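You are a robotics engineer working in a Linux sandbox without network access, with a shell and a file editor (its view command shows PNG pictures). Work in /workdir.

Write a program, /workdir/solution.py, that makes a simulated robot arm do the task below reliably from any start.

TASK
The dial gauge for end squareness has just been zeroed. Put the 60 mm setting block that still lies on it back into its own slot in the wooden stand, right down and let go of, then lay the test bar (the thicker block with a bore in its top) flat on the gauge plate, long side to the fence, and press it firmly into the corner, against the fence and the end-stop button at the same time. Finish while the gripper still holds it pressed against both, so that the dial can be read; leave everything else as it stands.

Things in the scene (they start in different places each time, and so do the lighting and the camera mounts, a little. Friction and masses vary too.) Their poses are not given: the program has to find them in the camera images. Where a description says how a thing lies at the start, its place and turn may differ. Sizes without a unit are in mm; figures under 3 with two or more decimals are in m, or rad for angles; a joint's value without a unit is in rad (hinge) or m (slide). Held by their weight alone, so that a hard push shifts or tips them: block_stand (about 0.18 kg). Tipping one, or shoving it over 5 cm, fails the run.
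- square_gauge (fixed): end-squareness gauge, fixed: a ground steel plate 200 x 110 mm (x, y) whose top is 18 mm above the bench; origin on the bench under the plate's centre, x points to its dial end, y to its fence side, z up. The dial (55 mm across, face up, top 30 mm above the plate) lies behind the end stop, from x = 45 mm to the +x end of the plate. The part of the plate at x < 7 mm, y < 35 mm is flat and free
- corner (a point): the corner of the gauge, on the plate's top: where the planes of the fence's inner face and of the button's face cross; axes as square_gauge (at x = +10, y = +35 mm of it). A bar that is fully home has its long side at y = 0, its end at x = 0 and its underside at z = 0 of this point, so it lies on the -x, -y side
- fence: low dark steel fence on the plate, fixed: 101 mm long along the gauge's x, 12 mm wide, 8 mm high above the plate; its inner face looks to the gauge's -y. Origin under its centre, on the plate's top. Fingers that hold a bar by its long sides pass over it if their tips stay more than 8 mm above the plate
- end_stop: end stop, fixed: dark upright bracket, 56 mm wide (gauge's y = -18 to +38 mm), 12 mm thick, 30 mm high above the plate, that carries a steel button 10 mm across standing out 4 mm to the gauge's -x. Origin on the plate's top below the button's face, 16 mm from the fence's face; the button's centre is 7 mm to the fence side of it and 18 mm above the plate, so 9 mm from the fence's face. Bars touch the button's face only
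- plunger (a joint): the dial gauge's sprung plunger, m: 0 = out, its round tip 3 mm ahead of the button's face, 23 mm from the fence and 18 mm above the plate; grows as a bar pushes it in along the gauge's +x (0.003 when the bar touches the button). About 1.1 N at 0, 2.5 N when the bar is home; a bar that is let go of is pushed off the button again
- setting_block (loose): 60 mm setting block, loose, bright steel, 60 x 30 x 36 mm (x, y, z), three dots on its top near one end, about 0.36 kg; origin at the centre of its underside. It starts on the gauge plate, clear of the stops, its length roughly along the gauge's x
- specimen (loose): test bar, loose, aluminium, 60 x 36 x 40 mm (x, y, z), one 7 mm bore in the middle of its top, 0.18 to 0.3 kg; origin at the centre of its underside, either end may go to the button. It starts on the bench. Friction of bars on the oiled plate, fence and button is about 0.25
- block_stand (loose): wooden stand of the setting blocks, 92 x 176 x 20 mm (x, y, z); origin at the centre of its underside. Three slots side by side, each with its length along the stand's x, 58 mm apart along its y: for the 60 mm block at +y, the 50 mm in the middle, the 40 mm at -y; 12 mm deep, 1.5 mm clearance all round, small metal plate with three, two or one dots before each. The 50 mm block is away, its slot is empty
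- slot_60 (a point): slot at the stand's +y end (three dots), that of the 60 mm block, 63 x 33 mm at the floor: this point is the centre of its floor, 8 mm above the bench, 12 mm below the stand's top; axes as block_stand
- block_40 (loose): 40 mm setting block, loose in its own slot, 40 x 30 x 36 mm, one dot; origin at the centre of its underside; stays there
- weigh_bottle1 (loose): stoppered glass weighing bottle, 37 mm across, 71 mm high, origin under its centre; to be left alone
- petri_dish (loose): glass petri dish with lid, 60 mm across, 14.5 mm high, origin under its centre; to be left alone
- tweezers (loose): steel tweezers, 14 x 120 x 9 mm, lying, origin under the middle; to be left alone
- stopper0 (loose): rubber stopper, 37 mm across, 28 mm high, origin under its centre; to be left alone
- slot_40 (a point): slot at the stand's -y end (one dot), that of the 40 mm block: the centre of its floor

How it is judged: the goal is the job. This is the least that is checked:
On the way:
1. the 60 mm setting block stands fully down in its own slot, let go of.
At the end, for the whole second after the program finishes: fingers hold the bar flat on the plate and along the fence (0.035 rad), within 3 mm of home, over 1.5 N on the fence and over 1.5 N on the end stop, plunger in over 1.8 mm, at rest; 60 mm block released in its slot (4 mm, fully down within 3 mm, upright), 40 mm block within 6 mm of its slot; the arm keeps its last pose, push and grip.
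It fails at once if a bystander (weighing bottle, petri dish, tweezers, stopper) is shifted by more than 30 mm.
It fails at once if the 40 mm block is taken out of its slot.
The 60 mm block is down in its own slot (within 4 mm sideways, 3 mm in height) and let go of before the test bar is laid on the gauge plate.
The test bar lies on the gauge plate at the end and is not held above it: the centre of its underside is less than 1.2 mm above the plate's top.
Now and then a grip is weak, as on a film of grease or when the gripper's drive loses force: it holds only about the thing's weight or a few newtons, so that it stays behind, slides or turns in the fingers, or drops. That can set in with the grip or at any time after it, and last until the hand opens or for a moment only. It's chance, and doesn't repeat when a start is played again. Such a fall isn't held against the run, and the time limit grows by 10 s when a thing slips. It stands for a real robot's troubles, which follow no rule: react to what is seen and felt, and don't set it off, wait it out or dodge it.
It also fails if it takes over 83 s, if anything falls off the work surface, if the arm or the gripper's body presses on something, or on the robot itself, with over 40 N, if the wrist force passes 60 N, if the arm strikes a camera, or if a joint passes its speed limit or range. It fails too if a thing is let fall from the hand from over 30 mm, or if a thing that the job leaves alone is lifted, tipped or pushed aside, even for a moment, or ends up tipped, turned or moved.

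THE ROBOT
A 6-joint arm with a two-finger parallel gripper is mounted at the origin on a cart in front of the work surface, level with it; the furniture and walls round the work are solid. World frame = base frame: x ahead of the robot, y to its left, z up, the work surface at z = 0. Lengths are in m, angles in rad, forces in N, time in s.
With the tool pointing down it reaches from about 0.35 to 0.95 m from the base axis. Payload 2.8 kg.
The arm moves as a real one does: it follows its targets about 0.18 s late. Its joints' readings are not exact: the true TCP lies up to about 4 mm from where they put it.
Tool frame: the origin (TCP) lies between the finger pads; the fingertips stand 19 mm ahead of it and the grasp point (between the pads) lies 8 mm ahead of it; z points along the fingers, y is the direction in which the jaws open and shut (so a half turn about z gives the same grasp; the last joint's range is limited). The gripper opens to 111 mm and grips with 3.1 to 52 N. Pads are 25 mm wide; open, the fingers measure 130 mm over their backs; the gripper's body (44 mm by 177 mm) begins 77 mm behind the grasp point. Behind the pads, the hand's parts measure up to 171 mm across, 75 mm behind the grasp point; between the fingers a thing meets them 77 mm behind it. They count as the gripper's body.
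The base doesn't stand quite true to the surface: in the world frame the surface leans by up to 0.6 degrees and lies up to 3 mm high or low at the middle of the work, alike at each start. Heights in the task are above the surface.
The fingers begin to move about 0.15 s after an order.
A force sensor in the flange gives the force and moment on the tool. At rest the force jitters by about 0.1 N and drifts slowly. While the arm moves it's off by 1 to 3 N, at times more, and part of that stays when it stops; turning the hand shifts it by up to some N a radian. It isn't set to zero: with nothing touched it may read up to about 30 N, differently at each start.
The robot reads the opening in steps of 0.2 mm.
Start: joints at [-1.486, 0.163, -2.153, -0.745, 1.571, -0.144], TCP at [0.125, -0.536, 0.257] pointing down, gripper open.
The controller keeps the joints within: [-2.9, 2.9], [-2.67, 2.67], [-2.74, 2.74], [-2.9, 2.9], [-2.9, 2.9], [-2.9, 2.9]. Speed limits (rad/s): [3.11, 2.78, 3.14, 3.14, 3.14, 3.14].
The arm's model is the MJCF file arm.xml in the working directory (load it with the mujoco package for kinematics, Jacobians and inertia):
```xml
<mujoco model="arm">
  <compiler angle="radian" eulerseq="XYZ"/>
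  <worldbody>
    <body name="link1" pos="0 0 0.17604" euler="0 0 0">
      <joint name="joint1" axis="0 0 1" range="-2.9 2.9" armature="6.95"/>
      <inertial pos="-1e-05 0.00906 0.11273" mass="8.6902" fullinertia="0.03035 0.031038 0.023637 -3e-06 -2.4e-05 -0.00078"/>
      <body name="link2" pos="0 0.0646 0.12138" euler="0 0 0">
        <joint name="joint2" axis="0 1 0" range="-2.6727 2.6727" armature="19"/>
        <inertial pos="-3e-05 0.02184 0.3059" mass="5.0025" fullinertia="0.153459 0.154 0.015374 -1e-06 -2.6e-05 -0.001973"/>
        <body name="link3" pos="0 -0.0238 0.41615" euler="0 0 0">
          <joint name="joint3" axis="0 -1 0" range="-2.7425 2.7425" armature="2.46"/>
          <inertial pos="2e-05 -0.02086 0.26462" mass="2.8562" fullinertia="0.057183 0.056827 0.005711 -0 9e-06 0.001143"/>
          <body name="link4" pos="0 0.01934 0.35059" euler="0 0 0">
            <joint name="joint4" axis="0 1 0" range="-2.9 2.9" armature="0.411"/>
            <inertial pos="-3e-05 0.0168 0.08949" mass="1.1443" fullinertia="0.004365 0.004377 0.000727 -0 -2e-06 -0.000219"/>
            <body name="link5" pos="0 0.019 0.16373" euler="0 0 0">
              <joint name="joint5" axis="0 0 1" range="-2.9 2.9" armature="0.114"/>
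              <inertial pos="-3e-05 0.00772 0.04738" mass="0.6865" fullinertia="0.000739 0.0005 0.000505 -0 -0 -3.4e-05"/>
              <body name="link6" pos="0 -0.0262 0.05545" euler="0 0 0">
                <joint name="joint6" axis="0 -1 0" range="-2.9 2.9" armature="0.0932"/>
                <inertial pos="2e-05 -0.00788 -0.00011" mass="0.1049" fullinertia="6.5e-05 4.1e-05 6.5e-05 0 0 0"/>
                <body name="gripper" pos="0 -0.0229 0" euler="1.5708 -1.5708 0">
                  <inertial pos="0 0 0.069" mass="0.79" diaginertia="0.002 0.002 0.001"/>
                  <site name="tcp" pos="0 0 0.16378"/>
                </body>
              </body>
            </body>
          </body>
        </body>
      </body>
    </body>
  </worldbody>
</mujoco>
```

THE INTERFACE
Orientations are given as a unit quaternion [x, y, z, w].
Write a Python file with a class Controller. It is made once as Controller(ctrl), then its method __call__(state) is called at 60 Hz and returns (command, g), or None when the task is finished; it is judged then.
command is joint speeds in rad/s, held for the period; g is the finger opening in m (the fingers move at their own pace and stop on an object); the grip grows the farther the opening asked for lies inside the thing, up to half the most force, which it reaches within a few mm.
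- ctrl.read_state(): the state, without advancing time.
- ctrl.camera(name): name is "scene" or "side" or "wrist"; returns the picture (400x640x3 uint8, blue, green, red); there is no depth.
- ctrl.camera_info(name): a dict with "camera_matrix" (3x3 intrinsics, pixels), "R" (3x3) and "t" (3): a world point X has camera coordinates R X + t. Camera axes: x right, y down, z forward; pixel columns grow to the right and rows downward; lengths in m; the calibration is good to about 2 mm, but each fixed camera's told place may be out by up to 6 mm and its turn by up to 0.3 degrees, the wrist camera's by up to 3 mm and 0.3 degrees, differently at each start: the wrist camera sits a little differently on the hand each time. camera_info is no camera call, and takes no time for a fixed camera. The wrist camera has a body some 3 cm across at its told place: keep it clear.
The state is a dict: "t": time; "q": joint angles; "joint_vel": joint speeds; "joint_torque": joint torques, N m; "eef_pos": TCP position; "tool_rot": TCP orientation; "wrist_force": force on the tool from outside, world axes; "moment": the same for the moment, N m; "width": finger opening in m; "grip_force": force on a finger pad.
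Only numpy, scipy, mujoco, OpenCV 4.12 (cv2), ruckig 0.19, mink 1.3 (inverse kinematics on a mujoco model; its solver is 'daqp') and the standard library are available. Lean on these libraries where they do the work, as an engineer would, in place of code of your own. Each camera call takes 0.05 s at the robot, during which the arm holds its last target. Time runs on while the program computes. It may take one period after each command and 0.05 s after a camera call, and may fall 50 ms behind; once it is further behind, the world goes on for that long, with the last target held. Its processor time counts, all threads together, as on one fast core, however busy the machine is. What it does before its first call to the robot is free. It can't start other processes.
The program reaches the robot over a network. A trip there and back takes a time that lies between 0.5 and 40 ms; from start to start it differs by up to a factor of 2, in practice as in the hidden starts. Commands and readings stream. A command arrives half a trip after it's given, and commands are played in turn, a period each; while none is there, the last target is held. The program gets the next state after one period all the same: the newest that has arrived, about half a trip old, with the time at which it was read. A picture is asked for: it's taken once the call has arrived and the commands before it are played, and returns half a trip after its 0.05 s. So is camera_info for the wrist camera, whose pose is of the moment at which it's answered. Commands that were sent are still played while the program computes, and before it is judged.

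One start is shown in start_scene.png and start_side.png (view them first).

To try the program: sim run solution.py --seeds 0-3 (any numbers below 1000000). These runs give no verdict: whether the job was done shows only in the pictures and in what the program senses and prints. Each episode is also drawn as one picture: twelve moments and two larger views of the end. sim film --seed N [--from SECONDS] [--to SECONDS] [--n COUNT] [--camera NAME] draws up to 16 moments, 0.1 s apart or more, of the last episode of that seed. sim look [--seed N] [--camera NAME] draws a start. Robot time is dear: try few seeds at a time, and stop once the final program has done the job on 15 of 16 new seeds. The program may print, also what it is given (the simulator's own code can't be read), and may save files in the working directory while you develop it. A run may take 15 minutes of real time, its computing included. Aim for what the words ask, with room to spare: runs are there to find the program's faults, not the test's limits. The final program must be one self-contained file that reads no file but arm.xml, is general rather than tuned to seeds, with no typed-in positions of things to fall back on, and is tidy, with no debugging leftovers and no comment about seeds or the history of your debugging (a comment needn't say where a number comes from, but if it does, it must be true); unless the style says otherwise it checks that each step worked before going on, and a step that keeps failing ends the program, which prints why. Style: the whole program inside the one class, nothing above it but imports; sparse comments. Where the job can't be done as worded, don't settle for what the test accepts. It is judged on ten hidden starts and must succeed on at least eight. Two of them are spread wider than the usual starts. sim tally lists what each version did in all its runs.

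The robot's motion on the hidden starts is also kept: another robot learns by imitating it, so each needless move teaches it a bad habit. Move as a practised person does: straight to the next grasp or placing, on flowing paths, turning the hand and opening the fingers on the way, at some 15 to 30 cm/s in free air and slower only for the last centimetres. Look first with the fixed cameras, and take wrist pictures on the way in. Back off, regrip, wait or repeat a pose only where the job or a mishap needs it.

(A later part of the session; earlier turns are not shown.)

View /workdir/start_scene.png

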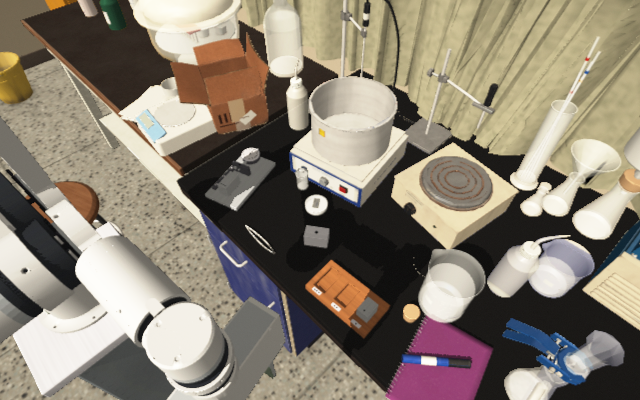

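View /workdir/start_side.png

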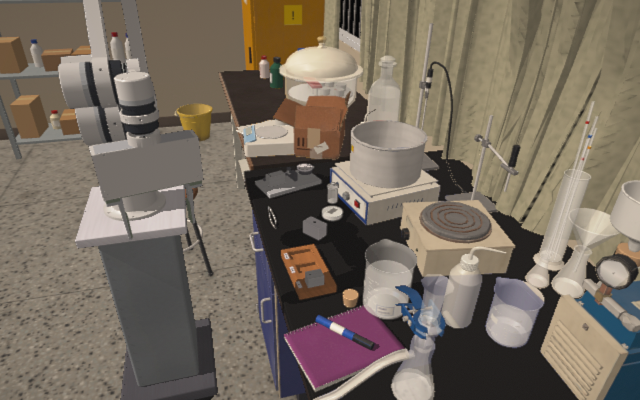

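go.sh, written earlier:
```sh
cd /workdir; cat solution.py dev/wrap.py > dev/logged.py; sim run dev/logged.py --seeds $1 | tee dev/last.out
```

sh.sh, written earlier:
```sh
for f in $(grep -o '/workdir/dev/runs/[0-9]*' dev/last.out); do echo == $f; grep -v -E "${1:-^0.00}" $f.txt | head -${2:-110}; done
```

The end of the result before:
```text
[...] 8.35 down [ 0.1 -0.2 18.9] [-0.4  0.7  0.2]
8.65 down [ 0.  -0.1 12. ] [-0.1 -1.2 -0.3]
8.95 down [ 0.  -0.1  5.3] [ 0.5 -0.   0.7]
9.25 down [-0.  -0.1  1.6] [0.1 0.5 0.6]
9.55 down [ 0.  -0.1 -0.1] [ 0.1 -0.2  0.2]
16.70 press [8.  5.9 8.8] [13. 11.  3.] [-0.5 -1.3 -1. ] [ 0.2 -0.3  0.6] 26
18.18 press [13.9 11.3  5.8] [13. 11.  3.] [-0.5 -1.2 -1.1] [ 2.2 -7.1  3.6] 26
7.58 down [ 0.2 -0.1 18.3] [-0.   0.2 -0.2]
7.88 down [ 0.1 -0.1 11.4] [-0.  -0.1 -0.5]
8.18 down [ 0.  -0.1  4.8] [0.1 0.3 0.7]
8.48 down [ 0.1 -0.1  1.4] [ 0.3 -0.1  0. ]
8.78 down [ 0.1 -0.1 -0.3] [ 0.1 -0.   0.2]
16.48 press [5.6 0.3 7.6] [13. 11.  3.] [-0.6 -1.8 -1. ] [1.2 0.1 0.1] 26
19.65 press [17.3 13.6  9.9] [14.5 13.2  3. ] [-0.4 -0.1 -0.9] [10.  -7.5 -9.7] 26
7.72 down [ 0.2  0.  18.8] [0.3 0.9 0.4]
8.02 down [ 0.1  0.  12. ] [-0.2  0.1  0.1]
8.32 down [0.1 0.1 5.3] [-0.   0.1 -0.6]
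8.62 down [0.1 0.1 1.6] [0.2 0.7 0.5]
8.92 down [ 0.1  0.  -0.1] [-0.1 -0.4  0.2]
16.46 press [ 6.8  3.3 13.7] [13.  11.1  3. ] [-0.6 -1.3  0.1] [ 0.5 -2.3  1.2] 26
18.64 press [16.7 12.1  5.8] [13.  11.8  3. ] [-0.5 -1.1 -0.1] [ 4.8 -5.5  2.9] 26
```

```bash
cd /workdir && cat -n solution.py | sed -n 1,380p
```

```bash
cd /workdir && cat -n solution.py | sed -n 380,800p; cat dev/go.sh dev/sh.sh dev/wrap.py dev/ed.py; sim tally
```

View /workdir/pics/film_26_4.png

```text
     1	import itertools
     2	from collections import deque
     3	from types import SimpleNamespace
     4	
     5	import cv2
     6	import mink
     7	import mujoco
     8	import numpy as np
     9	from ruckig import ControlInterface, InputParameter, OutputParameter, Ruckig, Synchronization
    10	from scipy.interpolate import CubicHermiteSpline
    11	from scipy.spatial.transform import Rotation
    12	
    13	
    14	class Controller:
    15	    """Puts the setting block back in its slot, then presses the test bar into the gauge's corner."""
    16	
    17	    DT = 1 / 60
    18	    CARRY = 0.125
    19	    TRIES = 5
    20	    FIRM_GRIP = 20.0
    21	    SLOT = (0, 0.058, 0.008)
    22	    HOME = (-0.020, 0.017, 0.018)
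    23	    LANDING = (-0.0265, 0.013, 0.018)
    24	    PRESS = np.array([17.0, 15.0, 8.0])  # on the end stop, the fence and the plate
    25	
    26	    # The first three joints: servo stiffness (N m/rad), and a little less than their dry friction (N m).
    27	    STIFFNESS = np.array([4000.0, 4700.0, 2200.0])
    28	    FRICTION = np.array([11.0, 17.0, 8.5])
    29	
    30	    # Doubt in a pose before a fit: along the thing's x, y, z, then about them.
    31	    ON_BENCH = (0.02, 0.02, 1e-4, 1e-3, 1e-3, 0.1)
    32	    LEVEL = (0.02, 0.02, 0.005, 0.008, 0.008, 0.1)
    33	    IN_HAND = (0.005, 0.005, 0.002, 0.003, 0.005, 0.05)
    34	    LOOSE = (0.02, 0.005, 0.02, 0.005, 0.2, 0.05)
    35	    ASKEW = (0.02, 0.02, 0.01, 0.15, 0.15, 0.1)
    36	
    37	    class Mishap(Exception):
    38	        pass
    39	
    40	    def __init__(self, ctrl):
    41	        cv2.setNumThreads(1)
    42	        self.ctrl = ctrl
    43	        self.make_things()
    44	        model = mujoco.MjModel.from_xml_path('arm.xml')
    45	        self.arm = mink.Configuration(model)
    46	        self.reach_task = mink.FrameTask('tcp', 'site', position_cost=1.0, orientation_cost=0.3)
    47	        self.limits = [mink.ConfigurationLimit(model, gain=0.2, min_distance_from_limits=0.015),
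    48	                       mink.VelocityLimit(model, {f'joint{k}': 2.2 for k in range(1, 7)})]
    49	        self.state = ctrl.read_state()
    50	        self.arm.update(self.state['q'])
    51	        tool = self.tool()
    52	        self.plane = self.make_axes([*tool[:2, 3], self.yaw(tool), 0], [0.7, 0.7, 5, 3], [6, 6, 40, 30])
    53	        self.lift = self.make_axes([tool[2, 3]], [0.8], [8])
    54	        self.lift_speeds, self.leans, self.lean_speed = (0.1, 0.1), deque([np.zeros(6)], maxlen=15), None
    55	        self.forces = deque(maxlen=12)
    56	        self.opening = self.state['width']
    57	        self.held = self.scene_error = None
    58	        self.job = self.run()
    59	
    60	    def __call__(self, state):
    61	        self.state = state
    62	        self.forces.append(state['wrist_force'])
    63	        try:
    64	            next(self.job)
    65	        except StopIteration:
    66	            return None
    67	        return self.drive(), self.opening
    68	
    69	    # ---- the job
    70	
    71	    def run(self):
    72	        try:
    73	            self.survey()
    74	            yield from self.attempt(self.block, self.stow_block)
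    75	            yield from self.attempt(self.bar, self.seat_bar)
    76	            print('Done: the block is in its slot and the bar is pressed home.')
    77	        except self.Mishap as why:
    78	            print(f'Stopped: {why}')
    79	            yield from self.halt()
    80	
    81	    def attempt(self, thing, place):
    82	        for tries in range(self.TRIES):
    83	            try:
    84	                if tries:
    85	                    yield from self.recover(thing)
    86	                if thing is self.block and self.block_is_stowed():
    87	                    return
    88	                yield from self.pick(thing)
    89	                yield from place()
    90	                return
    91	            except self.Mishap as why:
    92	                print(f'{self.state["t"]:.1f} s: {why}')
    93	                yield from self.halt()
    94	        raise self.Mishap(f'the {thing.name} could not be placed in {self.TRIES} tries')
    95	
    96	    def pick(self, thing):
    97	        self.opening, thing.origin = thing.width + 0.02, thing.T
    98	        goal = self.grasp_pose(thing)
    99	        if np.linalg.norm(goal[:3, 3] - self.state['eef_pos']) > 0.025:
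   100	            yield from self.travel(goal, 0.04)
   101	            self.look_at(thing)
   102	            goal = self.grasp_pose(thing)
   103	        thing.origin = thing.T
   104	        self.slide_to(goal)
   105	        yield from self.until(lambda: self.time_left(self.plane) < 0.25)
   106	        self.lift_to(goal[2, 3], 0.12, 0.04)
   107	        yield from self.until(lambda: self.time_left(self.lift) <= 0 and abs(self.above(goal)) < 0.003, 2.0)
   108	        self.opening = thing.width - 0.012
   109	        yield from self.until(lambda: self.state['grip_force'] > self.FIRM_GRIP, 0.9)
   110	        if abs(self.state['width'] - thing.width) > 0.003:
   111	            raise self.Mishap(f'the fingers did not close on the {thing.name}')
   112	        thing.in_hand, self.held = np.linalg.inv(self.tool()) @ thing.T, thing
   113	
   114	    def stow_block(self):
   115	        block, stand = self.block, self.stand
   116	
   117	        def aim():
   118	            self.look_past(block, stand)
   119	            goal = self.place_pose(block, stand.T @ self.pose(*self.SLOT))
   120	            if abs(self.pitch(goal)) > 0.6 or goal[2, 3] < stand.T[2, 3] + 0.04:
   121	                raise self.Mishap('the block has moved too far in the fingers')
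   122	            self.slide_to(self.inward(goal, 0.0005))
   123	            self.lift_to(goal[2, 3] + 0.014, 0.1, 0.022)
   124	            return goal
   125	
   126	        # Coming in from the robot's side, the elbow does not reverse, and so does not stick, above the slot.
   127	        goal = self.place_pose(block, stand.T @ self.pose(*self.SLOT))
   128	        yield from self.travel(self.inward(goal, 0.007), 0.04)
   129	        goal = aim()
   130	        yield from self.until(lambda: self.reference()[2] < goal[2, 3] + 0.026)
   131	        goal = aim()
   132	        yield from self.until(lambda: self.reference()[2] < goal[2, 3] + 0.0155 and self.aside(goal) < 0.0007, 2.0)
   133	        yield from self.touch_down(goal)
   134	        if self.above(goal) > 0.003:
   135	            raise self.Mishap('the block caught on the rim of its slot')
   136	        yield from self.release()
   137	        view = self.wrist_view()
   138	        self.refine(stand, view, 0.002, [0], self.LEVEL, [block])
   139	        self.refine(block, view, 0.002, [0], self.IN_HAND)
   140	        if not self.block_is_stowed():
   141	            raise self.Mishap('the block is not down in its slot')
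   142	
   143	    def block_is_stowed(self):
   144	        error = np.linalg.inv(self.stand.T @ self.pose(*self.SLOT)) @ self.block.T
   145	        self.note('in slot', self.show(error))
   146	        return np.abs(error[:3, 3]).max() < 0.003 and error[2, 2] > np.cos(0.05) and abs(error[1, 0]) < 0.07
   147	
   148	    def seat_bar(self):
   149	        bar, gauge = self.bar, self.gauge
   150	        yield from self.travel(self.place_pose(bar, gauge.T @ self.pose(*self.LANDING)), 0.045)
   151	        self.look_past(bar, gauge)
   152	        goal = self.place_pose(bar, gauge.T @ self.pose(*self.LANDING))
   153	        if abs(self.pitch(goal)) > 0.1 or not 0.047 < goal[2, 3] - gauge.T[2, 3] < 0.06:
   154	            raise self.Mishap('the bar has moved too far in the fingers')
   155	        self.slide_to(goal)
   156	        yield from self.until(lambda: self.time_left(self.plane) < 0.25)
   157	        self.lift_to(goal[2, 3], 0.1, 0.02)
   158	        yield from self.until(lambda: self.reference()[2] < goal[2, 3] + 0.0065)
   159	        home = self.place_pose(bar, gauge.T @ self.pose(*self.HOME))
   160	        self.slide_to(self.pose(*gauge.T[:3, :3] @ [-0.001, -0.001, 0]) @ home, 0.012)
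   161	        zero = yield from self.touch_down(home, 0.003)
   162	        yield from self.press_home(home, zero)
   163	
   164	    def press_home(self, home, zero):
   165	        axes = self.gauge.T[:3, :3] * [1, 1, -1]
   166	        steady, end = 0, self.state['t'] + 10
   167	        while steady < 30:
   168	            push, gap = (zero - self.force()) @ axes, (home[:3, 3] - self.state['eef_pos']) @ axes
   169	            # Enough to leave 4 N on each stop after the plunger and the friction on the other two faces.
   170	            need = np.maximum([7.5 + 0.3 * (push[1] + push[2]), 5 + 0.3 * (push[0] + push[2]), 0], [13, 11, 3])
   171	            steady = steady + 1 if (push > need - (steady > 0)).all() and push.max() < 26 else 0
   172	            self.lean_towards(axes @ self.PRESS, axes @ push)
   173	            self.lean_speed *= steady == 0
   174	            self.note('press', push, np.array(need), -gap * 1000, self.leans[-1][:3] * 1000, round(self.state['grip_force']), every=6)
   175	            if gap.min() < -0.004 or self.state['grip_force'] < self.FIRM_GRIP / 2:
   176	                raise self.Mishap('the bar slides in the fingers')
   177	            if self.state['t'] > end:
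   178	                raise self.Mishap('the push on the bar does not settle')
   179	            yield from self.tick()
   180	            if steady == 20:
   181	                self.check_bar_is_home()
   182	
   183	    def check_bar_is_home(self):
   184	        self.look_past(self.bar, self.gauge)
   185	        error = np.linalg.inv(self.gauge.T @ self.pose(*self.HOME)) @ self.bar.T
   186	        self.note('home', self.show(error))
   187	        if np.abs(error[:3, 3]).max() > 0.002 or error[2, 2] < np.cos(0.03) or abs(error[1, 0]) > 0.025:
   188	            raise self.Mishap('the bar does not lie squarely in the corner')
   189	
   190	    # ---- mishaps
   191	
   192	    def recover(self, thing):
   193	        if self.held:
   194	            yield from self.set_down(thing)
   195	        else:
   196	            self.opening = max(self.opening, thing.width + 0.02)
   197	            yield from self.until(lambda: self.state['width'] > thing.width + 0.01, 1.0)
   198	            if self.is_between_fingers(thing):
   199	                return
   200	            self.lift_to(self.CARRY, 0.15)
   201	            yield from self.until(lambda: self.state['eef_pos'][2] > self.CARRY - 0.005, 2.0)
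   202	            self.find_again(thing)
   203	
   204	    def set_down(self, thing):
   205	        """Lets go of the thing where it came from, or the bar on the plate if that is nearer."""
   206	        spots = [thing.origin] + [self.gauge.T @ self.pose(*self.LANDING)] * (thing is self.bar)
   207	        spot = min(spots, key=lambda T: np.linalg.norm(T[:2, 3] - self.state['eef_pos'][:2]))
   208	        self.look_in_hand(thing, self.wrist_view())
   209	        goal = self.place_pose(thing, spot, self.reference()[3])
   210	        if self.aside(goal) > 0.02:
   211	            yield from self.travel(goal, 0.04)
   212	            self.look_in_hand(thing, self.wrist_view())
   213	            goal = self.place_pose(thing, spot, self.reference()[3])
   214	        self.slide_to(goal)
   215	        if self.above(goal) > 0.004:
   216	            self.lift_to(goal[2, 3] + 0.002, 0.1, 0.02)
   217	            yield from self.until(lambda: self.above(goal) < 0.008)
   218	            yield from self.touch_down(goal)
   219	        yield from self.until(lambda: self.time_left(self.plane) <= 0)
   220	        yield from self.release()
   221	        if not self.is_between_fingers(thing):
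   222	            raise self.Mishap(f'the {thing.name} is not where it was set down')
   223	
   224	    # ---- motion
   225	
   226	    def make_axes(self, position, acceleration, jerk):
   227	        n = len(position)
   228	        axes = SimpleNamespace(planner=Ruckig(n, self.DT), now=InputParameter(n), next=OutputParameter(n), fresh=False)
   229	        axes.now.current_position = axes.now.target_position = position
   230	        axes.now.max_velocity, axes.now.max_acceleration, axes.now.max_jerk = [0.1] * n, acceleration, jerk
   231	        axes.now.synchronization = Synchronization.Phase
   232	        return axes
   233	
   234	    def reference(self):
   235	        x, y, yaw, pitch = self.plane.now.current_position
   236	        return np.array([x, y, self.lift.now.current_position[0], yaw, pitch])
   237	
   238	    def drive(self):
   239	        now = self.lift.now
   240	        wanted = np.clip(3.5 * abs(now.target_position[0] - now.current_position[0]), *self.lift_speeds)
   241	        now.max_velocity = [max(wanted, abs(now.current_velocity[0]) - 0.5 * self.DT)]
   242	        for axes in (self.plane, self.lift):
   243	            axes.planner.update(axes.now, axes.next)
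   244	            axes.next.pass_to_input(axes.now)
   245	            axes.fresh = False
   246	        self.reach_task.set_target(mink.SE3.from_matrix(self.hand_pose(*self.reference())))
   247	        speeds = mink.solve_ik(self.arm, [self.reach_task], self.DT, 'daqp', damping=1e-7, limits=self.limits)
   248	        self.arm.integrate_inplace(speeds, self.DT)
   249	        lean_speed, self.lean_speed = -4 * self.leans[-1] if self.lean_speed is None else self.lean_speed, None
   250	        self.leans.append(self.leans[-1] + lean_speed * self.DT)
   251	        return speeds + lean_speed
   252	
   253	    def lean_towards(self, wanted, push):
   254	        """Steers each big joint to its share of the wanted push, quickly crossing the band in which it sticks."""
   255	        arm = mink.Configuration(self.arm.model, self.state['q'])
   256	        mujoco.mj_forward(arm.model, arm.data)
   257	        jacobian = np.zeros((3, 6))
   258	        mujoco.mj_jacSite(arm.model, arm.data, jacobian, None, arm.model.site('tcp').id)
   259	        error = (wanted - push) @ jacobian[:, :3]
   260	        friction = (self.state['joint_torque'] - arm.data.qfrc_bias - push @ jacobian)[:3]
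   261	        slack = np.maximum(self.FRICTION - np.sign(error) * friction, 0) * np.clip(np.abs(error) / 1.3 - 1, 0, 1)
   262	        under_way = self.leans[-1] - self.leans[0]
   263	        self.lean_speed = 7 * (np.r_[(error + np.sign(error) * slack) / self.STIFFNESS, 0, 0, 0] - 0.8 * under_way)
   264	
   265	    @staticmethod
   266	    def time_left(axes):
   267	        return np.inf if axes.fresh else axes.next.trajectory.duration - axes.next.time
   268	
   269	    def slide_to(self, goal, speed=0.28):
   270	        way = goal[:2, 3] - self.reference()[:2]
   271	        speed *= (np.abs(way).max() + 1e-6) / (np.linalg.norm(way) + 1e-6)
   272	        self.plane.now.target_position = [*goal[:2, 3], self.yaw(goal), self.pitch(goal)]
   273	        self.plane.now.max_velocity = [speed, speed, 1.5, 0.8]
   274	        self.plane.fresh = True
   275	
   276	    def lift_to(self, z, speed, end_speed=None):
   277	        self.lift.now.target_position, self.lift_speeds = [z], (end_speed or speed, speed)
   278	        self.lift.fresh = True
   279	
   280	    def above(self, goal):
   281	        return self.state['eef_pos'][2] - goal[2, 3]
   282	
   283	    def aside(self, goal):
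   284	        return np.linalg.norm(self.state['eef_pos'][:2] - goal[:2, 3])
   285	
   286	    def force(self, count=4):
   287	        return np.mean(list(self.forces)[-count:], axis=0)
   288	
   289	    def tick(self):
   290	        yield
   291	        if self.held and self.state['width'] < self.held.width - 0.004:
   292	            thing, self.held = self.held, None
   293	            thing.T = self.tool() @ thing.in_hand
   294	            raise self.Mishap(f'the {thing.name} slipped out of the fingers')
   295	
   296	    def until(self, done, patience=6.0):
   297	        end = self.state['t'] + patience
   298	        while not done() and self.state['t'] < end:
   299	            yield from self.tick()
   300	
   301	    def halt(self):
   302	        for axes in (self.plane, self.lift):
   303	            axes.now.control_interface = ControlInterface.Velocity
   304	            axes.fresh = True
   305	        while max(self.time_left(self.plane), self.time_left(self.lift)) > 0:
   306	            yield
   307	        for axes in (self.plane, self.lift):
   308	            axes.now.control_interface = ControlInterface.Position
   309	            axes.now.target_position = axes.now.current_position
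   310	
   311	    def travel(self, goal, hover):
   312	        """Up, across and down in one arc; returns as the hand comes in, bound for `hover` above the goal."""
   313	        z = self.reference()[2]
   314	        if z < self.CARRY:
   315	            self.lift_to(self.CARRY, 0.2)
   316	            while self.reference()[2] < min(z + 0.028, self.CARRY - 0.02):
   317	                yield from self.tick()
   318	                if self.held and self.state['grip_force'] < self.FIRM_GRIP:
   319	                    raise self.Mishap(f'the grip on the {self.held.name} is weak')
   320	        self.slide_to(goal)
   321	        if z > self.CARRY:
   322	            yield from self.until(lambda: self.time_left(self.plane) < 0.4 + (z - self.CARRY) / 0.2)
   323	            self.lift_to(goal[2, 3] + hover, 0.2, 0.05)
   324	        yield from self.until(lambda: self.time_left(self.plane) < 0.3)
   325	        self.lift_to(goal[2, 3] + hover, 0.1, 0.05)
   326	        yield from self.until(lambda: self.time_left(self.plane) < 0.02)
   327	
   328	    def touch_down(self, goal, creep=0.006):
   329	        """Lowers the held thing until it is felt to land; returns the force reading from just before."""
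   330	        readings = deque([self.force(12)], maxlen=20)
   331	
   332	        def landed():
   333	            self.lift_to(goal[2, 3] - 0.004, np.clip(5 * (self.reference()[2] - goal[2, 3]), creep, 0.022))
   334	            readings.append(self.force(12))
   335	            self.note('down', (self.state['eef_pos'] - goal[:3, 3]) * 1000, self.force() - readings[0], every=6)
   336	            return self.force()[2] - readings[0][2] > 2.5 or self.above(goal) < -0.003
   337	        yield from self.until(landed, 3.5)
   338	        self.lift_to(self.state['eef_pos'][2] - 0.0002, 0.02)
   339	        return readings[0]
   340	
   341	    def release(self):
   342	        thing, self.held = self.held, None
   343	        thing.T = self.tool() @ thing.in_hand
   344	        self.opening = thing.width + 0.02
   345	        yield from self.until(lambda: self.state['width'] > thing.width + 0.004, 1.0)
   346	
   347	    # ---- geometry
   348	
   349	    @staticmethod
   350	    def pose(x=0.0, y=0.0, z=0.0, yaw=0.0, pitch=0.0):
   351	        c, s, cp, sp = np.cos(yaw), np.sin(yaw), np.cos(pitch), np.sin(pitch)
   352	        return np.array([[c * cp, -s, c * sp, x], [s * cp, c, s * sp, y], [-sp, 0, cp, z], [0, 0, 0, 1]])
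   353	
   354	    @staticmethod
   355	    def frame(R, t):
   356	        return np.block([[R, np.reshape(t, (3, 1))], [0, 0, 0, 1]])
   357	
   358	    @staticmethod
   359	    def yaw(T):
   360	        return np.arctan2(T[1, 0], T[0, 0])
   361	
   362	    @staticmethod
   363	    def pitch(T):
   364	        return -np.arcsin(np.clip(T[2, 0], -1, 1))
   365	
   366	    @staticmethod
   367	    def apply(T, points):
   368	        return points @ T[:3, :3].T + T[:3, 3]
   369	
   370	    @staticmethod
   371	    def nearest(yaw, to):
   372	        return to + (yaw - to + np.pi / 2) % np.pi - np.pi / 2
   373	
   374	    def inward(self, T, distance):
   375	        return self.pose(*-distance * T[:2, 3] / np.linalg.norm(T[:2, 3])) @ T
   376	
   377	    def turned(self, T, yaws):
   378	        return [T @ self.pose(yaw=yaw) for yaw in yaws]
   379	
   380	    def hand_pose(self, x, y, z, yaw, pitch=0.0):
```

```text
   380	    def hand_pose(self, x, y, z, yaw, pitch=0.0):
   381	        return self.pose(x, y, z, yaw, pitch) @ np.diag([1.0, -1, -1, 1])
   382	
   383	    def tool(self):
   384	        return self.frame(Rotation.from_quat(self.state['tool_rot']).as_matrix(), self.state['eef_pos'])
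   385	
   386	    def grasp_pose(self, thing):
   387	        at = self.apply(thing.T, np.array([0, 0, thing.size[2] / 2])) + [0, 0, thing.grip_height - thing.size[2] / 2]
   388	        around = np.linalg.norm(at - self.state['eef_pos']) < 0.025
   389	        yaw = self.reference()[3] if around else self.nearest(self.yaw(self.gauge.T), 0.0)
   390	        return self.hand_pose(*at, self.nearest(self.yaw(thing.T), yaw))
   391	
   392	    def place_pose(self, thing, target, near_yaw=0.0):
   393	        """The hand's pose that sets the thing, as it sits in the fingers, level at the target."""
   394	        hanging = self.hand_pose(0, 0, 0, 0) @ thing.in_hand
   395	        pitch = -np.arctan2(hanging[0, 2], hanging[2, 2])
   396	        yaw = self.nearest(self.yaw(target) - self.yaw(hanging), near_yaw)
   397	        hand = self.hand_pose(0, 0, 0, yaw, pitch if abs(pitch) > 0.025 else 0)
   398	        return self.pose(*target[:3, 3] - (hand @ thing.in_hand)[:3, 3]) @ hand
   399	
   400	    @staticmethod
   401	    def make_thing(name, boxes, discs=(), spacing=3.0, solids=(), **facts):
   402	        """Edge samples of boxes (corner, corner, tone) and level discs (centre, radius, tone), given in mm.
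   403	
   404	        Tone is +1 for a part brighter than what lies round it, -1 for a darker one, 0 if unknown.
   405	        Solids hide edges and have none of their own.
   406	        """
   407	        rows, axes = [], np.eye(3)
   408	        for lo, hi, tone in boxes:
   409	            mid, half = np.add(lo, hi) / 2, np.subtract(hi, lo) / 2
   410	            for k, sa, sb in itertools.product(range(3), (-1, 1), (-1, 1)):
   411	                a, b = sa * axes[(k + 1) % 3], sb * axes[(k + 2) % 3]
   412	                count = max(1, int(2 * half[k] / spacing / (3 if k == 2 else 1)))
   413	                for s in np.linspace(-half[k], half[k], count + 2)[1:-1]:
   414	                    rows.append([*(mid + (a + b) * half + s * axes[k]), *axes[k], *a, *b, *(2 * half), tone, 0])
   415	        for centre, radius, tone in discs:
   416	            for angle in np.linspace(0, 2 * np.pi, 36 // len(discs), endpoint=False):
   417	                out = np.array([np.cos(angle), np.sin(angle), 0])
   418	                rows.append([*(centre + radius * out), -out[1], out[0], 0, *axes[2], *out, 0, 0, 0, tone, 1])
   419	        rows = np.array(rows)
   420	        return SimpleNamespace(
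   421	            name=name, points=rows[:, :3] / 1000, along=rows[:, 3:6], face_a=rows[:, 6:9], face_b=rows[:, 9:12],
   422	            extent=rows[:, 12:15] / 1000, tone=rows[:, 15], flat=rows[:, 16] > 0,
   423	            boxes=np.array([box[:2] for box in (*boxes, *solids)]) / 1000,
   424	            size=np.subtract(boxes[0][1], boxes[0][0]) / 1000, T=None, **facts)
   425	
   426	    def make_things(self):
   427	        # The sizes are those that the pictures show, which for the metal parts are a trifle under the true ones.
   428	        plate, fence = ((-99.8, -54.8, 0), (99.8, 54.8, 18), 1), ((-75, 35, 18), (26, 47, 26), -1)
   429	        end_stop, dial = ((14, -18, 18), (26, 38, 48), -1), ((72.5, 12, 48), 27, 1)
   430	        self.gauge = self.make_thing('gauge', [plate, fence, end_stop], [dial], 6, [((48, -12, 18), (97, 36, 47))])
   431	        self.stand = self.make_thing('stand', [((-46, -88, 0), (46, 88, 20), 1)], [], 4, [((-22, -75, 8), (22, -41, 45))])
   432	        block, dots = ((-30, -14.8, 0), (30, 14.8, 36), 0), [((-22.7, y, 36), 1.5, -1) for y in (-6, 0, 6)]
   433	        bar, bore = ((-30, -17.9, 0), (30, 17.9, 40), 0), ((0, 0, 40), 4, -1)
   434	        self.block = self.make_thing('block', [block], dots, width=0.030, grip_height=0.037)
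   435	        self.bar = self.make_thing('bar', [bar], [bore], width=0.036, grip_height=0.034)
   436	
   437	    @staticmethod
   438	    def hand_boxes(width):
   439	        y = width / 2 * 1000 + 3
   440	        finger = [[(-15, y, -70), (15, y + 11, 21)], [(-22, y, -70), (22, y + 40, -50)]]
   441	        other_finger = [[(a[0], -b[1], a[2]), (b[0], -a[1], b[2])] for a, b in finger]
   442	        return np.array([*finger, *other_finger, [(-25, -90, -140), (25, 90, -66)]]) / 1000
   443	
   444	    # ---- finding things
   445	
   446	    def survey(self):
   447	        info = self.ctrl.camera_info('wrist')
   448	        self.wrist_matrix, self.wrist_mount = info['camera_matrix'], self.frame(info['R'], info['t']) @ self.tool()
   449	        scene, side = self.fixed_view('scene'), self.fixed_view('side')
   450	        gauge, stand, block, bar = self.gauge, self.stand, self.block, self.bar
   451	        blue, _, red = cv2.split(scene.image)
   452	        pale, wood = cv2.log(np.minimum(blue, red) + 25), cv2.log(np.maximum(red - blue, 0) + 25)
   453	
   454	        plates = self.rectangles(scene, pale, gauge.size, 4)
   455	        self.identify(gauge, scene, [T for plate in plates for T in self.turned(plate, (0, np.pi))])
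   456	        self.identify(stand, scene, self.rectangles(scene, wood, stand.size, 3))
   457	        ends = self.project(scene, self.apply(stand.T, np.array([[0, -0.058, 0.044], [0, 0.058, 0.044]])))[0]
   458	        steel_end, empty_end = self.sample(cv2.blur(wood, (5, 5)), ends[None])[0]
   459	        if steel_end > empty_end:
   460	            stand.T = stand.T @ self.pose(yaw=np.pi)
   461	        self.identify(bar, scene, [T for T in self.rectangles(scene, pale, bar.size, 10)
   462	                                   if not self.lies_on(T, gauge) and not self.lies_on(T, stand)])
   463	
   464	        from_side = self.search(gauge, [gauge.T], [side], (0.021, 0.021, 0), 0.003)[1]
   465	        from_side = self.fit(gauge, from_side, side, self.ON_BENCH)[1]
   466	        views = [scene, self.shifted(side, from_side @ np.linalg.inv(gauge.T))]
   467	        poses = self.turned(gauge.T @ self.pose(-0.05, -0.008, 0.018), np.arange(-0.36, 0.37, 0.06))
   468	        block.T = self.search(block, poses, views, (0.028, 0.028, 0), 0.002, [gauge])[1]
   469	        self.note('survey', *[self.show(t.T) for t in (gauge, stand, bar)], self.show(np.linalg.inv(gauge.T) @ block.T))
   470	
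   471	    def lies_on(self, T, base):
   472	        return (np.abs((np.linalg.inv(base.T) @ T)[:2, 3]) < base.size[:2] / 2).all()
   473	
   474	    def rectangles(self, view, feature, size, count, cell=0.003):
   475	        """Poses within the arm's reach where a bright rectangle shows as the top of a box of this size."""
   476	        top = np.c_[view.P[:, :2], view.P[:, 3] + size[2] * view.P[:, 2]]
   477	        n, found = int(1.1 / cell), []
   478	        a, b = np.round(size[:2] / 2 / cell).astype(int)
   479	        for yaw in np.arange(0, np.pi / 2, 2.2 / max(a, b)):
   480	            grid = self.pose(0.55, -0.2, 0, yaw) @ np.diag([cell, cell, 1, 1]) @ self.pose(-n / 2, -n / 2)
   481	            grid = np.delete(np.delete(grid, 2, 0), 2, 1)
   482	            flat = cv2.warpPerspective(feature, top @ grid, (n, n), flags=cv2.INTER_LINEAR | cv2.WARP_INVERSE_MAP,
   483	                                       borderMode=cv2.BORDER_REPLICATE)
   484	            dx, dy = (np.clip(np.roll(flat, -2, k) - np.roll(flat, 2, k), -0.6, 0.6) for k in (1, 0))
   485	            for turn, p, q in ((0, a, b), (np.pi / 2, b, a)):
   486	                ends, sides = cv2.blur(dx, (1, 2 * q - 1)), cv2.blur(dy, (2 * p - 1, 1))
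   487	                score = sum(np.sqrt(np.maximum(edge, 0)) for edge in (
   488	                    np.roll(ends, p, 1), -np.roll(ends, -p, 1), np.roll(sides, q, 0), -np.roll(sides, -q, 0)))
   489	                for _ in range(count):
   490	                    _, best, _, at = cv2.minMaxLoc(score)
   491	                    cv2.circle(score, at, int(min(a, b)), 0, -1)
   492	                    found.append((best, *(grid @ [*at, 1])[:2], yaw + turn))
   493	        poses = []
   494	        for _, x, y, yaw in sorted(found, reverse=True):
   495	            if 0.33 < np.hypot(x, y) < 0.95 and all(np.hypot(*T[:2, 3] - [x, y]) > size[:2].min() / 2 for T in poses):
   496	                poses.append(self.pose(x, y, 0, yaw))
   497	        return poses[:count]
   498	
   499	    def identify(self, thing, view, poses):
   500	        fits, turns = [], np.array([-1, 0, 1]) * 0.006 / thing.size.max()
   501	        for T in poses:
   502	            T = self.search(thing, self.turned(T, turns), [view], (0.008, 0.008, 0), 0.002)[1]
   503	            T = self.fit(thing, T, view, self.ON_BENCH, reaches=(2, 1.5))[1]
   504	            fits.append((self.support(view, self.outline(thing, T, view))[0], T))
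   505	        self.note(thing.name, sorted([round(float(f[0]), 2) for f in fits])[::-1][:4])
   506	        score, thing.T = max(fits, key=lambda fit: fit[0], default=(0, None))
   507	        if score < 0.45:
   508	            raise self.Mishap(f'the {thing.name} is not in sight')
   509	
   510	    def locate(self, thing, view, poses, span, sigma, others=()):
   511	        return self.fit(thing, self.search(thing, poses, [view], span, 0.002, others)[1], view, sigma, others)
   512	
   513	    def accept(self, thing, score, T):
   514	        self.note('refine', thing.name, round(float(score), 2), self.show(T), self.show(np.linalg.inv(thing.T) @ T))
   515	        if score < 0.28:
   516	            raise self.Mishap(f'the {thing.name} is not where it was expected')
   517	        thing.T = T
   518	
   519	    def refine(self, thing, view, span, turns, sigma, others=()):
   520	        self.accept(thing, *self.locate(thing, view, self.turned(thing.T, turns), (span, span, 0), sigma, others))
   521	
   522	    def look_at(self, thing):
   523	        view, gauge = self.wrist_view(), self.gauge
   524	        if self.scene_error is None:
   525	            before = gauge.T
   526	            self.refine(gauge, view, 0.016, (-0.025, 0, 0.025), self.LEVEL, [thing])
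   527	            self.scene_error = self.pose(*(before - gauge.T)[:3, 3])
   528	            thing.T = gauge.T @ np.linalg.inv(before) @ thing.T
   529	            for other in (self.stand, self.bar):
   530	                other.T = self.pose(*(gauge.T - before)[:2, 3]) @ other.T
   531	            turns = [end + turn for end in (0, np.pi) for turn in np.arange(-0.1, 0.11, 0.05)]
   532	            self.refine(thing, view, 0.008, turns, self.ON_BENCH)
   533	        else:
   534	            self.refine(thing, view, 0.014, np.arange(-0.12, 0.13, 0.06), self.LEVEL)
   535	
   536	    def look_in_hand(self, thing, view, others=()):
   537	        thing.T = view.tool @ thing.in_hand
   538	        view = self.altered(view, blockers=[(view.tool, self.hand_boxes(0)[-1:])])
   539	        best = self.locate(thing, view, [thing.T], (0.004, 0.004, 0), self.IN_HAND, others)
   540	        self.note('in hand', round(float(best[0]), 2))
   541	        if best[0] < 0.58 or np.linalg.norm((best[1] - thing.T)[:3, 3]) > 0.005:
   542	            slid = [view.tool @ self.pose(z=0.014, pitch=pitch) @ self.pose(z=-0.008) @ thing.in_hand
   543	                    for pitch in np.arange(-0.6, 0.61, 0.1)]
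   544	            fits = [self.locate(thing, view, [T], (0.008, 0.004, 0.012), self.LOOSE, others) for T in slid]
   545	            best = max([best] + [(score - 0.06, T) for score, T in fits], key=lambda fit: fit[0])
   546	        self.accept(thing, *best)
   547	        thing.in_hand = np.linalg.inv(view.tool) @ thing.T
   548	
   549	    def look_past(self, thing, base):
   550	        """Measures the thing in the hand and the place for it in one picture, so that the camera's error cancels."""
   551	        view = self.wrist_view()
   552	        thing.T = view.tool @ thing.in_hand
   553	        self.refine(base, view, 0.014, (-0.025, 0, 0.025), self.LEVEL, [thing])
   554	        self.look_in_hand(thing, view, [base])
   555	
   556	    def is_between_fingers(self, thing):
   557	        if np.linalg.norm(self.grasp_pose(thing)[:3, 3] - self.state['eef_pos']) > 0.025:
   558	            return False
   559	        try:
   560	            self.refine(thing, self.wrist_view(), 0.008, (-0.08, 0, 0.08), self.LEVEL)
   561	        except self.Mishap:
   562	            return False
   563	        return True
   564	
   565	    def floors(self, T):
   566	        """The heights of the surfaces that a thing at T may stand on."""
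   567	        gauge, stand = self.gauge.T[2, 3], self.stand.T[2, 3]
   568	        if self.lies_on(T, self.gauge):
   569	            return [gauge + 0.018]
   570	        return [stand + 0.008, stand + 0.02] if self.lies_on(T, self.stand) else [(gauge + stand) / 2]
   571	
   572	    def find_again(self, thing):
   573	        """Looks for the thing, top up: closely round where it was lost, and all over the bench from afar."""
   574	        wrist = self.wrist_view()
   575	        clear, scene = self.without_hand(wrist), self.shifted(self.fixed_view('scene'), self.scene_error)
   576	        hits = []
   577	        for dx, dy in itertools.product(np.arange(-0.075, 0.08, 0.03), repeat=2):
   578	            T = self.pose(thing.T[0, 3] + dx, thing.T[1, 3] + dy)
   579	            poses = [T @ self.pose(z=z, yaw=yaw) for z in self.floors(T) for yaw in np.arange(0, 2 * np.pi, 0.15)]
   580	            hits.append(self.search(thing, poses, [clear], (0.018, 0.018, 0), 0.003))
   581	        poses = [thing.origin] + [T for _, T in sorted(hits, key=lambda hit: -hit[0])[:8]]
   582	        for T in self.rectangles(scene, cv2.log(scene.image.min(2) + 25), thing.size, 6):
   583	            poses += self.turned(T, (0, np.pi))
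   584	        other, found = self.bar if thing is self.block else self.block, []
   585	        for T in poses:
   586	            starts = [self.pose(*T[:2, 3], z, self.yaw(T) + turn) for z in self.floors(T) for turn in np.arange(-3, 4) * 0.04]
   587	            T = self.search(thing, starts, [clear, scene], (0.008, 0.008, 0), 0.002)[1]
   588	            flat, askew = self.fit(thing, T, wrist, self.LEVEL), self.fit(thing, T, wrist, self.ASKEW, (), (6, 5, 4, 3, 2, 2))
   589	            near, T = askew if askew[0] > flat[0] + 0.05 else flat
   590	            if np.linalg.norm((T - other.T)[:2, 3]) > 0.025 and -0.005 < T[2, 3] - self.floors(T)[0] < 0.025:
   591	                found.append((near, self.search(thing, [T], [scene], (0.004, 0.004, 0), 0.001)[0], T))
   592	        near, afar, T = max(found, key=lambda hit: hit[0] + hit[1], default=(0, 0, None))
   593	        self.note('found', self.show(T), [(round(float(f[0]), 2), round(float(f[1]), 2)) for f in sorted(found, key=lambda h: -h[0] - h[1])[:7]])
   594	        if (near < 0.38 or near + afar < 0.9) and afar < 0.7:
   595	            raise self.Mishap(f'the {thing.name} is not to be seen standing upright')
   596	        thing.T = T
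   597	
   598	    # ---- pictures
   599	
   600	    def make_view(self, image, matrix, world_to_camera, blockers=(), tool=None):
   601	        image = image.astype(np.float32)
   602	        smooth = cv2.GaussianBlur(cv2.log(cv2.transform(image, np.full((1, 3), 1 / 3)) + 25), (0, 0), 0.7)
   603	        slope = cv2.merge([cv2.Sobel(smooth, -1, 1, 0, scale=1 / 8), cv2.Sobel(smooth, -1, 0, 1, scale=1 / 8)])
   604	        return SimpleNamespace(image=image, slope=slope, P=matrix @ world_to_camera[:3], focal=matrix[0, 0],
   605	                               eye=np.linalg.inv(world_to_camera)[:3, 3], blockers=list(blockers), tool=tool)
   606	
   607	    def fixed_view(self, name):
   608	        info = self.ctrl.camera_info(name)
   609	        return self.make_view(self.ctrl.camera(name), info['camera_matrix'], self.frame(info['R'], info['t']))
   610	
   611	    @staticmethod
   612	    def altered(view, **changes):
   613	        return SimpleNamespace(**{**vars(view), **changes})
   614	
   615	    def shifted(self, view, error):
   616	        return self.altered(view, P=view.P @ error, eye=self.apply(np.linalg.inv(error), view.eye))
   617	
   618	    def without_hand(self, view):
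   619	        slope = view.slope.copy()
   620	        for T, boxes in view.blockers:
   621	            for box in boxes:
   622	                corners = np.array(list(itertools.product(*(box + [[-0.003], [0.003]]).T)))
   623	                corners[:, 2] = np.maximum(corners[:, 2], -0.1)
   624	                pixels = self.project(view, self.apply(T, corners))[0]
   625	                cv2.fillConvexPoly(slope, cv2.convexHull(pixels.astype(np.int32)), (0, 0))
   626	        return self.altered(view, slope=slope, blockers=[])
   627	
   628	    def wrist_view(self):
   629	        before = self.ctrl.read_state()
   630	        image = self.ctrl.camera('wrist')
   631	        after = self.state = self.ctrl.read_state()
   632	        path = CubicHermiteSpline(*([before[key], after[key]] for key in ('t', 'q', 'joint_vel')))
   633	        q = path(max(after['t'] - 0.05, before['t']))
   634	        tool = mink.Configuration(self.arm.model, q).get_transform_frame_to_world('tcp', 'site').as_matrix()
   635	        return self.make_view(image, self.wrist_matrix, self.wrist_mount @ np.linalg.inv(tool),
   636	                              [(tool, self.hand_boxes(after['width']))], tool)
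   637	
   638	    @staticmethod
   639	    def project(view, points):
   640	        h = points @ view.P[:, :3].T + view.P[:, 3]
   641	        uv = h[:, :2] / h[:, 2:]
   642	        return uv, (view.P[:2, :3] - uv[:, :, None] * view.P[2, :3]) / h[:, 2, None, None]
   643	
   644	    @staticmethod
   645	    def sample(image, uv):
   646	        return cv2.remap(image, uv.astype(np.float32), None, cv2.INTER_LINEAR, borderMode=cv2.BORDER_REPLICATE)
   647	
   648	    def hidden(self, points, eye, T, boxes):
   649	        inverse = np.linalg.inv(T)
   650	        points = self.apply(inverse, points)
   651	        cuts = (boxes[:, :, None] - points) / (self.apply(inverse, eye) - points + 1e-9)
   652	        return (np.maximum(cuts.min(1).max(2), 0.002) < np.minimum(cuts.max(1).min(2), 1)).any(0)
   653	
   654	    def outline(self, thing, T, view, others=()):
   655	        """The edge samples that the view shows, with their pixels, outward normals and expected contrast."""
   656	        sight = self.apply(np.linalg.inv(T), view.eye) - thing.points
   657	        scale = view.focal / (sight ** 2).sum(1)
   658	        a, b = (sight * thing.face_a).sum(1), (sight * thing.face_b).sum(1)
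   659	        pixels_a = a * np.abs(thing.face_b * thing.extent).sum(1) * scale
   660	        pixels_b = b * np.abs(thing.face_a * thing.extent).sum(1) * scale
   661	        keep = np.flatnonzero(np.where(thing.flat, a > 0, np.maximum(pixels_a, pixels_b) > 2.5))
   662	        points = self.apply(T, thing.points[keep])
   663	        uv, jacobian = self.project(view, points)
   664	        seen = (uv > 4).all(1) & (uv < np.array(view.image.shape[1::-1]) - 5).all(1)
   665	        for frame, boxes in [(T, thing.boxes), *((other.T, other.boxes) for other in others), *view.blockers]:
   666	            seen &= ~self.hidden(points, view.eye, frame, boxes)
   667	        keep, points, uv, jacobian = keep[seen], points[seen], uv[seen], jacobian[seen]
   668	        tangent = np.einsum('nij,nj->ni', jacobian, thing.along[keep] @ T[:3, :3].T)
   669	        normal = tangent[:, ::-1] * [1, -1] / (np.linalg.norm(tangent, axis=1, keepdims=True) + 1e-9)
   670	        outward = np.where((thing.flat | (pixels_a > pixels_b))[keep, None], thing.face_b[keep], thing.face_a[keep])
   671	        normal *= np.sign(np.einsum('ni,nij,nj->n', normal, jacobian, outward @ T[:3, :3].T))[:, None]
   672	        tone = np.where(thing.flat | (np.minimum(pixels_a, pixels_b) < 2.5), thing.tone, 0)[keep]
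   673	        return SimpleNamespace(points=points, uv=uv, normal=normal, jacobian=jacobian, tone=tone)
   674	
   675	    def support(self, view, edges, shifts=((0, 0, 0),)):
   676	        """How well the picture bears out the edges, 0 to 1, for each shift of the thing."""
   677	        if len(edges.uv) < 30:
   678	            return np.zeros(len(shifts))
   679	        uv, jacobian, normal, tone = map(np.float32, (edges.uv, edges.jacobian, edges.normal, edges.tone))
   680	        moves = (np.float32(shifts) @ jacobian.reshape(-1, 3).T).reshape(len(shifts), -1, 2)
   681	        slope = self.sample(view.slope, uv + moves)
   682	        across = slope[..., 0] * normal[:, 0] + slope[..., 1] * normal[:, 1]
   683	        along = slope[..., 0] * normal[:, 1] - slope[..., 1] * normal[:, 0]
   684	        strength = np.maximum(np.where(tone == 0, np.abs(across), -tone * across) - np.abs(along), 0)
   685	        return (strength / (strength + 0.025)).sum(1) / (len(uv) + 10)
   686	
   687	    def search(self, thing, poses, views, span, step, others=()):
   688	        """The best-supported pose on grids round the poses; span is along the thing's own axes."""
   689	        grid = np.array(list(itertools.product(*(np.arange(-s, s + step / 2, step) for s in span))))
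   690	        best = (-1.0, None)
   691	        for T in poses:
   692	            shifts = grid @ T[:3, :3].T
   693	            score = np.mean([self.support(view, self.outline(thing, T, view, others), shifts) for view in views], 0)
   694	            if score.max() > best[0]:
   695	                best = (score.max(), self.pose(*shifts[score.argmax()]) @ T)
   696	        return best
   697	
   698	    def measure(self, view, edges, reach):
   699	        """Pixels from each edge sample, along its normal, to the edge in the picture, and how far to trust them."""
   700	        steps = np.arange(-reach - 1.5, reach + 1.6, 0.5)
   701	        line = edges.uv[:, None] + steps[:, None] * edges.normal[:, None]
   702	        side = edges.normal[:, None, ::-1] * [1, -1]
   703	        profile = sum(self.sample(view.image, line + k * side) for k in (-1, 0, 1)) / 3
   704	        level = profile.mean((1, 2), keepdims=True) + 1
   705	        light = level / 1.8 * (profile / level) ** 1.8  # undoing the gamma keeps bright faces from looking larger
   706	        rise = light[:, 4:] - light[:, :-4]
   707	        tone = edges.tone[:, None]
   708	        rise = np.where(tone == 0, np.sqrt((rise ** 2).mean(2)), -tone * rise.mean(2))
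   709	        left, mid, right, steps = rise[:, :-2], rise[:, 1:-1], rise[:, 2:], steps[3:-3]
   710	        merit = np.where((mid >= left) & (mid > right), mid, 0) * np.exp(-(steps / reach) ** 2)
   711	        at = np.arange(len(merit)), merit.argmax(1)
   712	        bend = np.minimum(left[at] - 2 * mid[at] + right[at], -1e-6)
   713	        gaps = steps[at[1]] + 0.25 * np.clip((left[at] - right[at]) / bend, -1, 1)
   714	        return gaps, np.where(merit[at] > 0, mid[at] ** 2 / (mid[at] ** 2 + 10 ** 2), 0)
   715	
   716	    def fit(self, thing, T, view, sigma, others=(), reaches=(4, 3, 2, 2)):
   717	        """Robust Gauss-Newton fit of the edges from the pose T; returns the share that matches and the fitted pose."""
   718	        prior, own_axes = T, np.kron(np.eye(2), T[:3, :3])
   719	        stiffness = own_axes / np.square(sigma) @ own_axes.T
   720	        for reach in reaches:
   721	            edges = self.outline(thing, T, view, others)
   722	            if len(edges.uv) < 30:
   723	                return 0.0, T
   724	            gaps, trust = self.measure(view, edges, reach)
   725	            pull = np.einsum('ni,nij->nj', edges.normal, edges.jacobian)
   726	            rows = np.c_[pull, np.cross(edges.points - T[:3, 3], pull)]
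   727	            offset = np.r_[T[:3, 3] - prior[:3, 3], Rotation.from_matrix(T[:3, :3] @ prior[:3, :3].T).as_rotvec()]
   728	            change = np.zeros(6)
   729	            for scale in (reach / 2, reach / 4, reach / 4):
   730	                weighted = rows.T * trust / (1 + ((gaps - rows @ change) / scale) ** 2) ** 2
   731	                change = np.linalg.solve(weighted @ rows + stiffness, weighted @ gaps - stiffness @ offset)
   732	            T = self.frame(Rotation.from_rotvec(change[3:]).as_matrix() @ T[:3, :3], T[:3, 3] + change[:3])
   733	        return (trust * np.exp(-((gaps - rows @ change) / 0.7) ** 2)).sum() / (len(gaps) + 10), T
   734	
   735	    def note(self, *a, every=1):
   736	        pass
   737	
   738	    def show(self, T):
   739	        return np.r_[T[:3, 3] * 1000, np.degrees(Rotation.from_matrix(T[:3, :3]).as_euler('xyz'))]
cd /workdir; cat solution.py dev/wrap.py > dev/logged.py; sim run dev/logged.py --seeds $1 | tee dev/last.out
for f in $(grep -o '/workdir/dev/runs/[0-9]*' dev/last.out); do echo == $f; grep -v -E "${1:-^0.00}" $f.txt | head -${2:-110}; done


import pickle, time
np.set_printoptions(precision=1, suppress=True, linewidth=220)
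class Tap:
    def __init__(s, c): s.c = c; s.pics = []
    def read_state(s): return s.c.read_state()
    def camera_info(s, n):
        i = s.c.camera_info(n); s.pics.append(dict(n=n, info=i)); return i
    def camera(s, n):
        a = s.c.read_state(); im = s.c.camera(n); s.pics.append(dict(n=n, im=im, a=a, b=s.c.read_state())); return im
Base = Controller
class Controller(Base):
    def __init__(s, ctrl):
        s.log = []; s.n = '/workdir/dev/runs/%d' % (time.time_ns() // 10**5 % 10**9); print(s.n); s.f = open(s.n + '.txt', 'w', buffering=1); s.tap = Tap(ctrl); super().__init__(s.tap)
    def note(s, *a, every=1):
        if len(s.log) % every == 0:
            s.f.write(' '.join(['%.2f' % s.state['t']] + [str(x) for x in a]) + '\n')
    def __call__(s, st):
        try: r = super().__call__(st)
        except Exception:
            import traceback; traceback.print_exc(); print(traceback.format_exc()); r = None
        s.log.append((st, s.reference(), s.opening))
        if r is None or len(s.log) % 30 == 0 or s.tap.pics:
            with open(s.n + '.pk', 'ab') as f: pickle.dump((s.log[s.k:], s.tap.pics), f)
            s.k = len(s.log); s.tap.pics = []
        return r
    k = 0
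class Ed:
    def __init__(s): s.s=open('/workdir/solution.py').read()
    def rep(s,a,b):
        assert s.s.count(a)==1,(s.s.count(a),a)
        s.s=s.s.replace(a,b)
    def method(s,name,text):
        import re
        a=s.s.index(f"    def {name}(");m=re.search(r"\n    (def |@|# ----)",s.s[a+5:]);b=a+5+m.start()+1 if m else len(s.s)
        s.s=s.s[:a]+(text.strip('\n')+'\n\n' if text else '')+s.s[b:]
    def save(s): open('/workdir/solution.py','w').write(s.s.rstrip('\n')+'\n')
version 1, dev/p0.py: 2 runs, on seeds 0-1; peak wrist force 0 N, highest fall 0 mm, largest shift of a thing to be left alone 0 mm
version 2, dev/p1.py: 8 runs, on seeds 0-7; peak wrist force 0 N, highest fall 0 mm, largest shift of a thing to be left alone 0 mm
version 3, dev/p2.py: 3 runs, on seeds 0-1,10; peak wrist force 1 N, highest fall 0 mm, largest shift of a thing to be left alone 0 mm
version 4, dev/logged.py: 2 runs, on seeds 0-1; peak wrist force 21 N, highest fall 0 mm, largest shift of a thing to be left alone 0 mm
version 5, dev/logged.py: 3 runs, on seeds 0-2; peak wrist force 64 N, highest fall 0 mm, largest shift of a thing to be left alone 0 mm
version 6, dev/logged.py: 2 runs, on seeds 1-2; peak wrist force 48 N, highest fall 0 mm, largest shift of a thing to be left alone 0 mm
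version 7, dev/logged.py: 2 runs, on seeds 1-2; peak wrist force 27 N, highest fall 0 mm, largest shift of a thing to be left alone 0 mm
version 8, dev/logged.py: 4 runs, on seeds 3-6; peak wrist force 33 N, highest fall 0 mm, largest shift of a thing to be left alone 0 mm
The program as it stands hasn't run.
```

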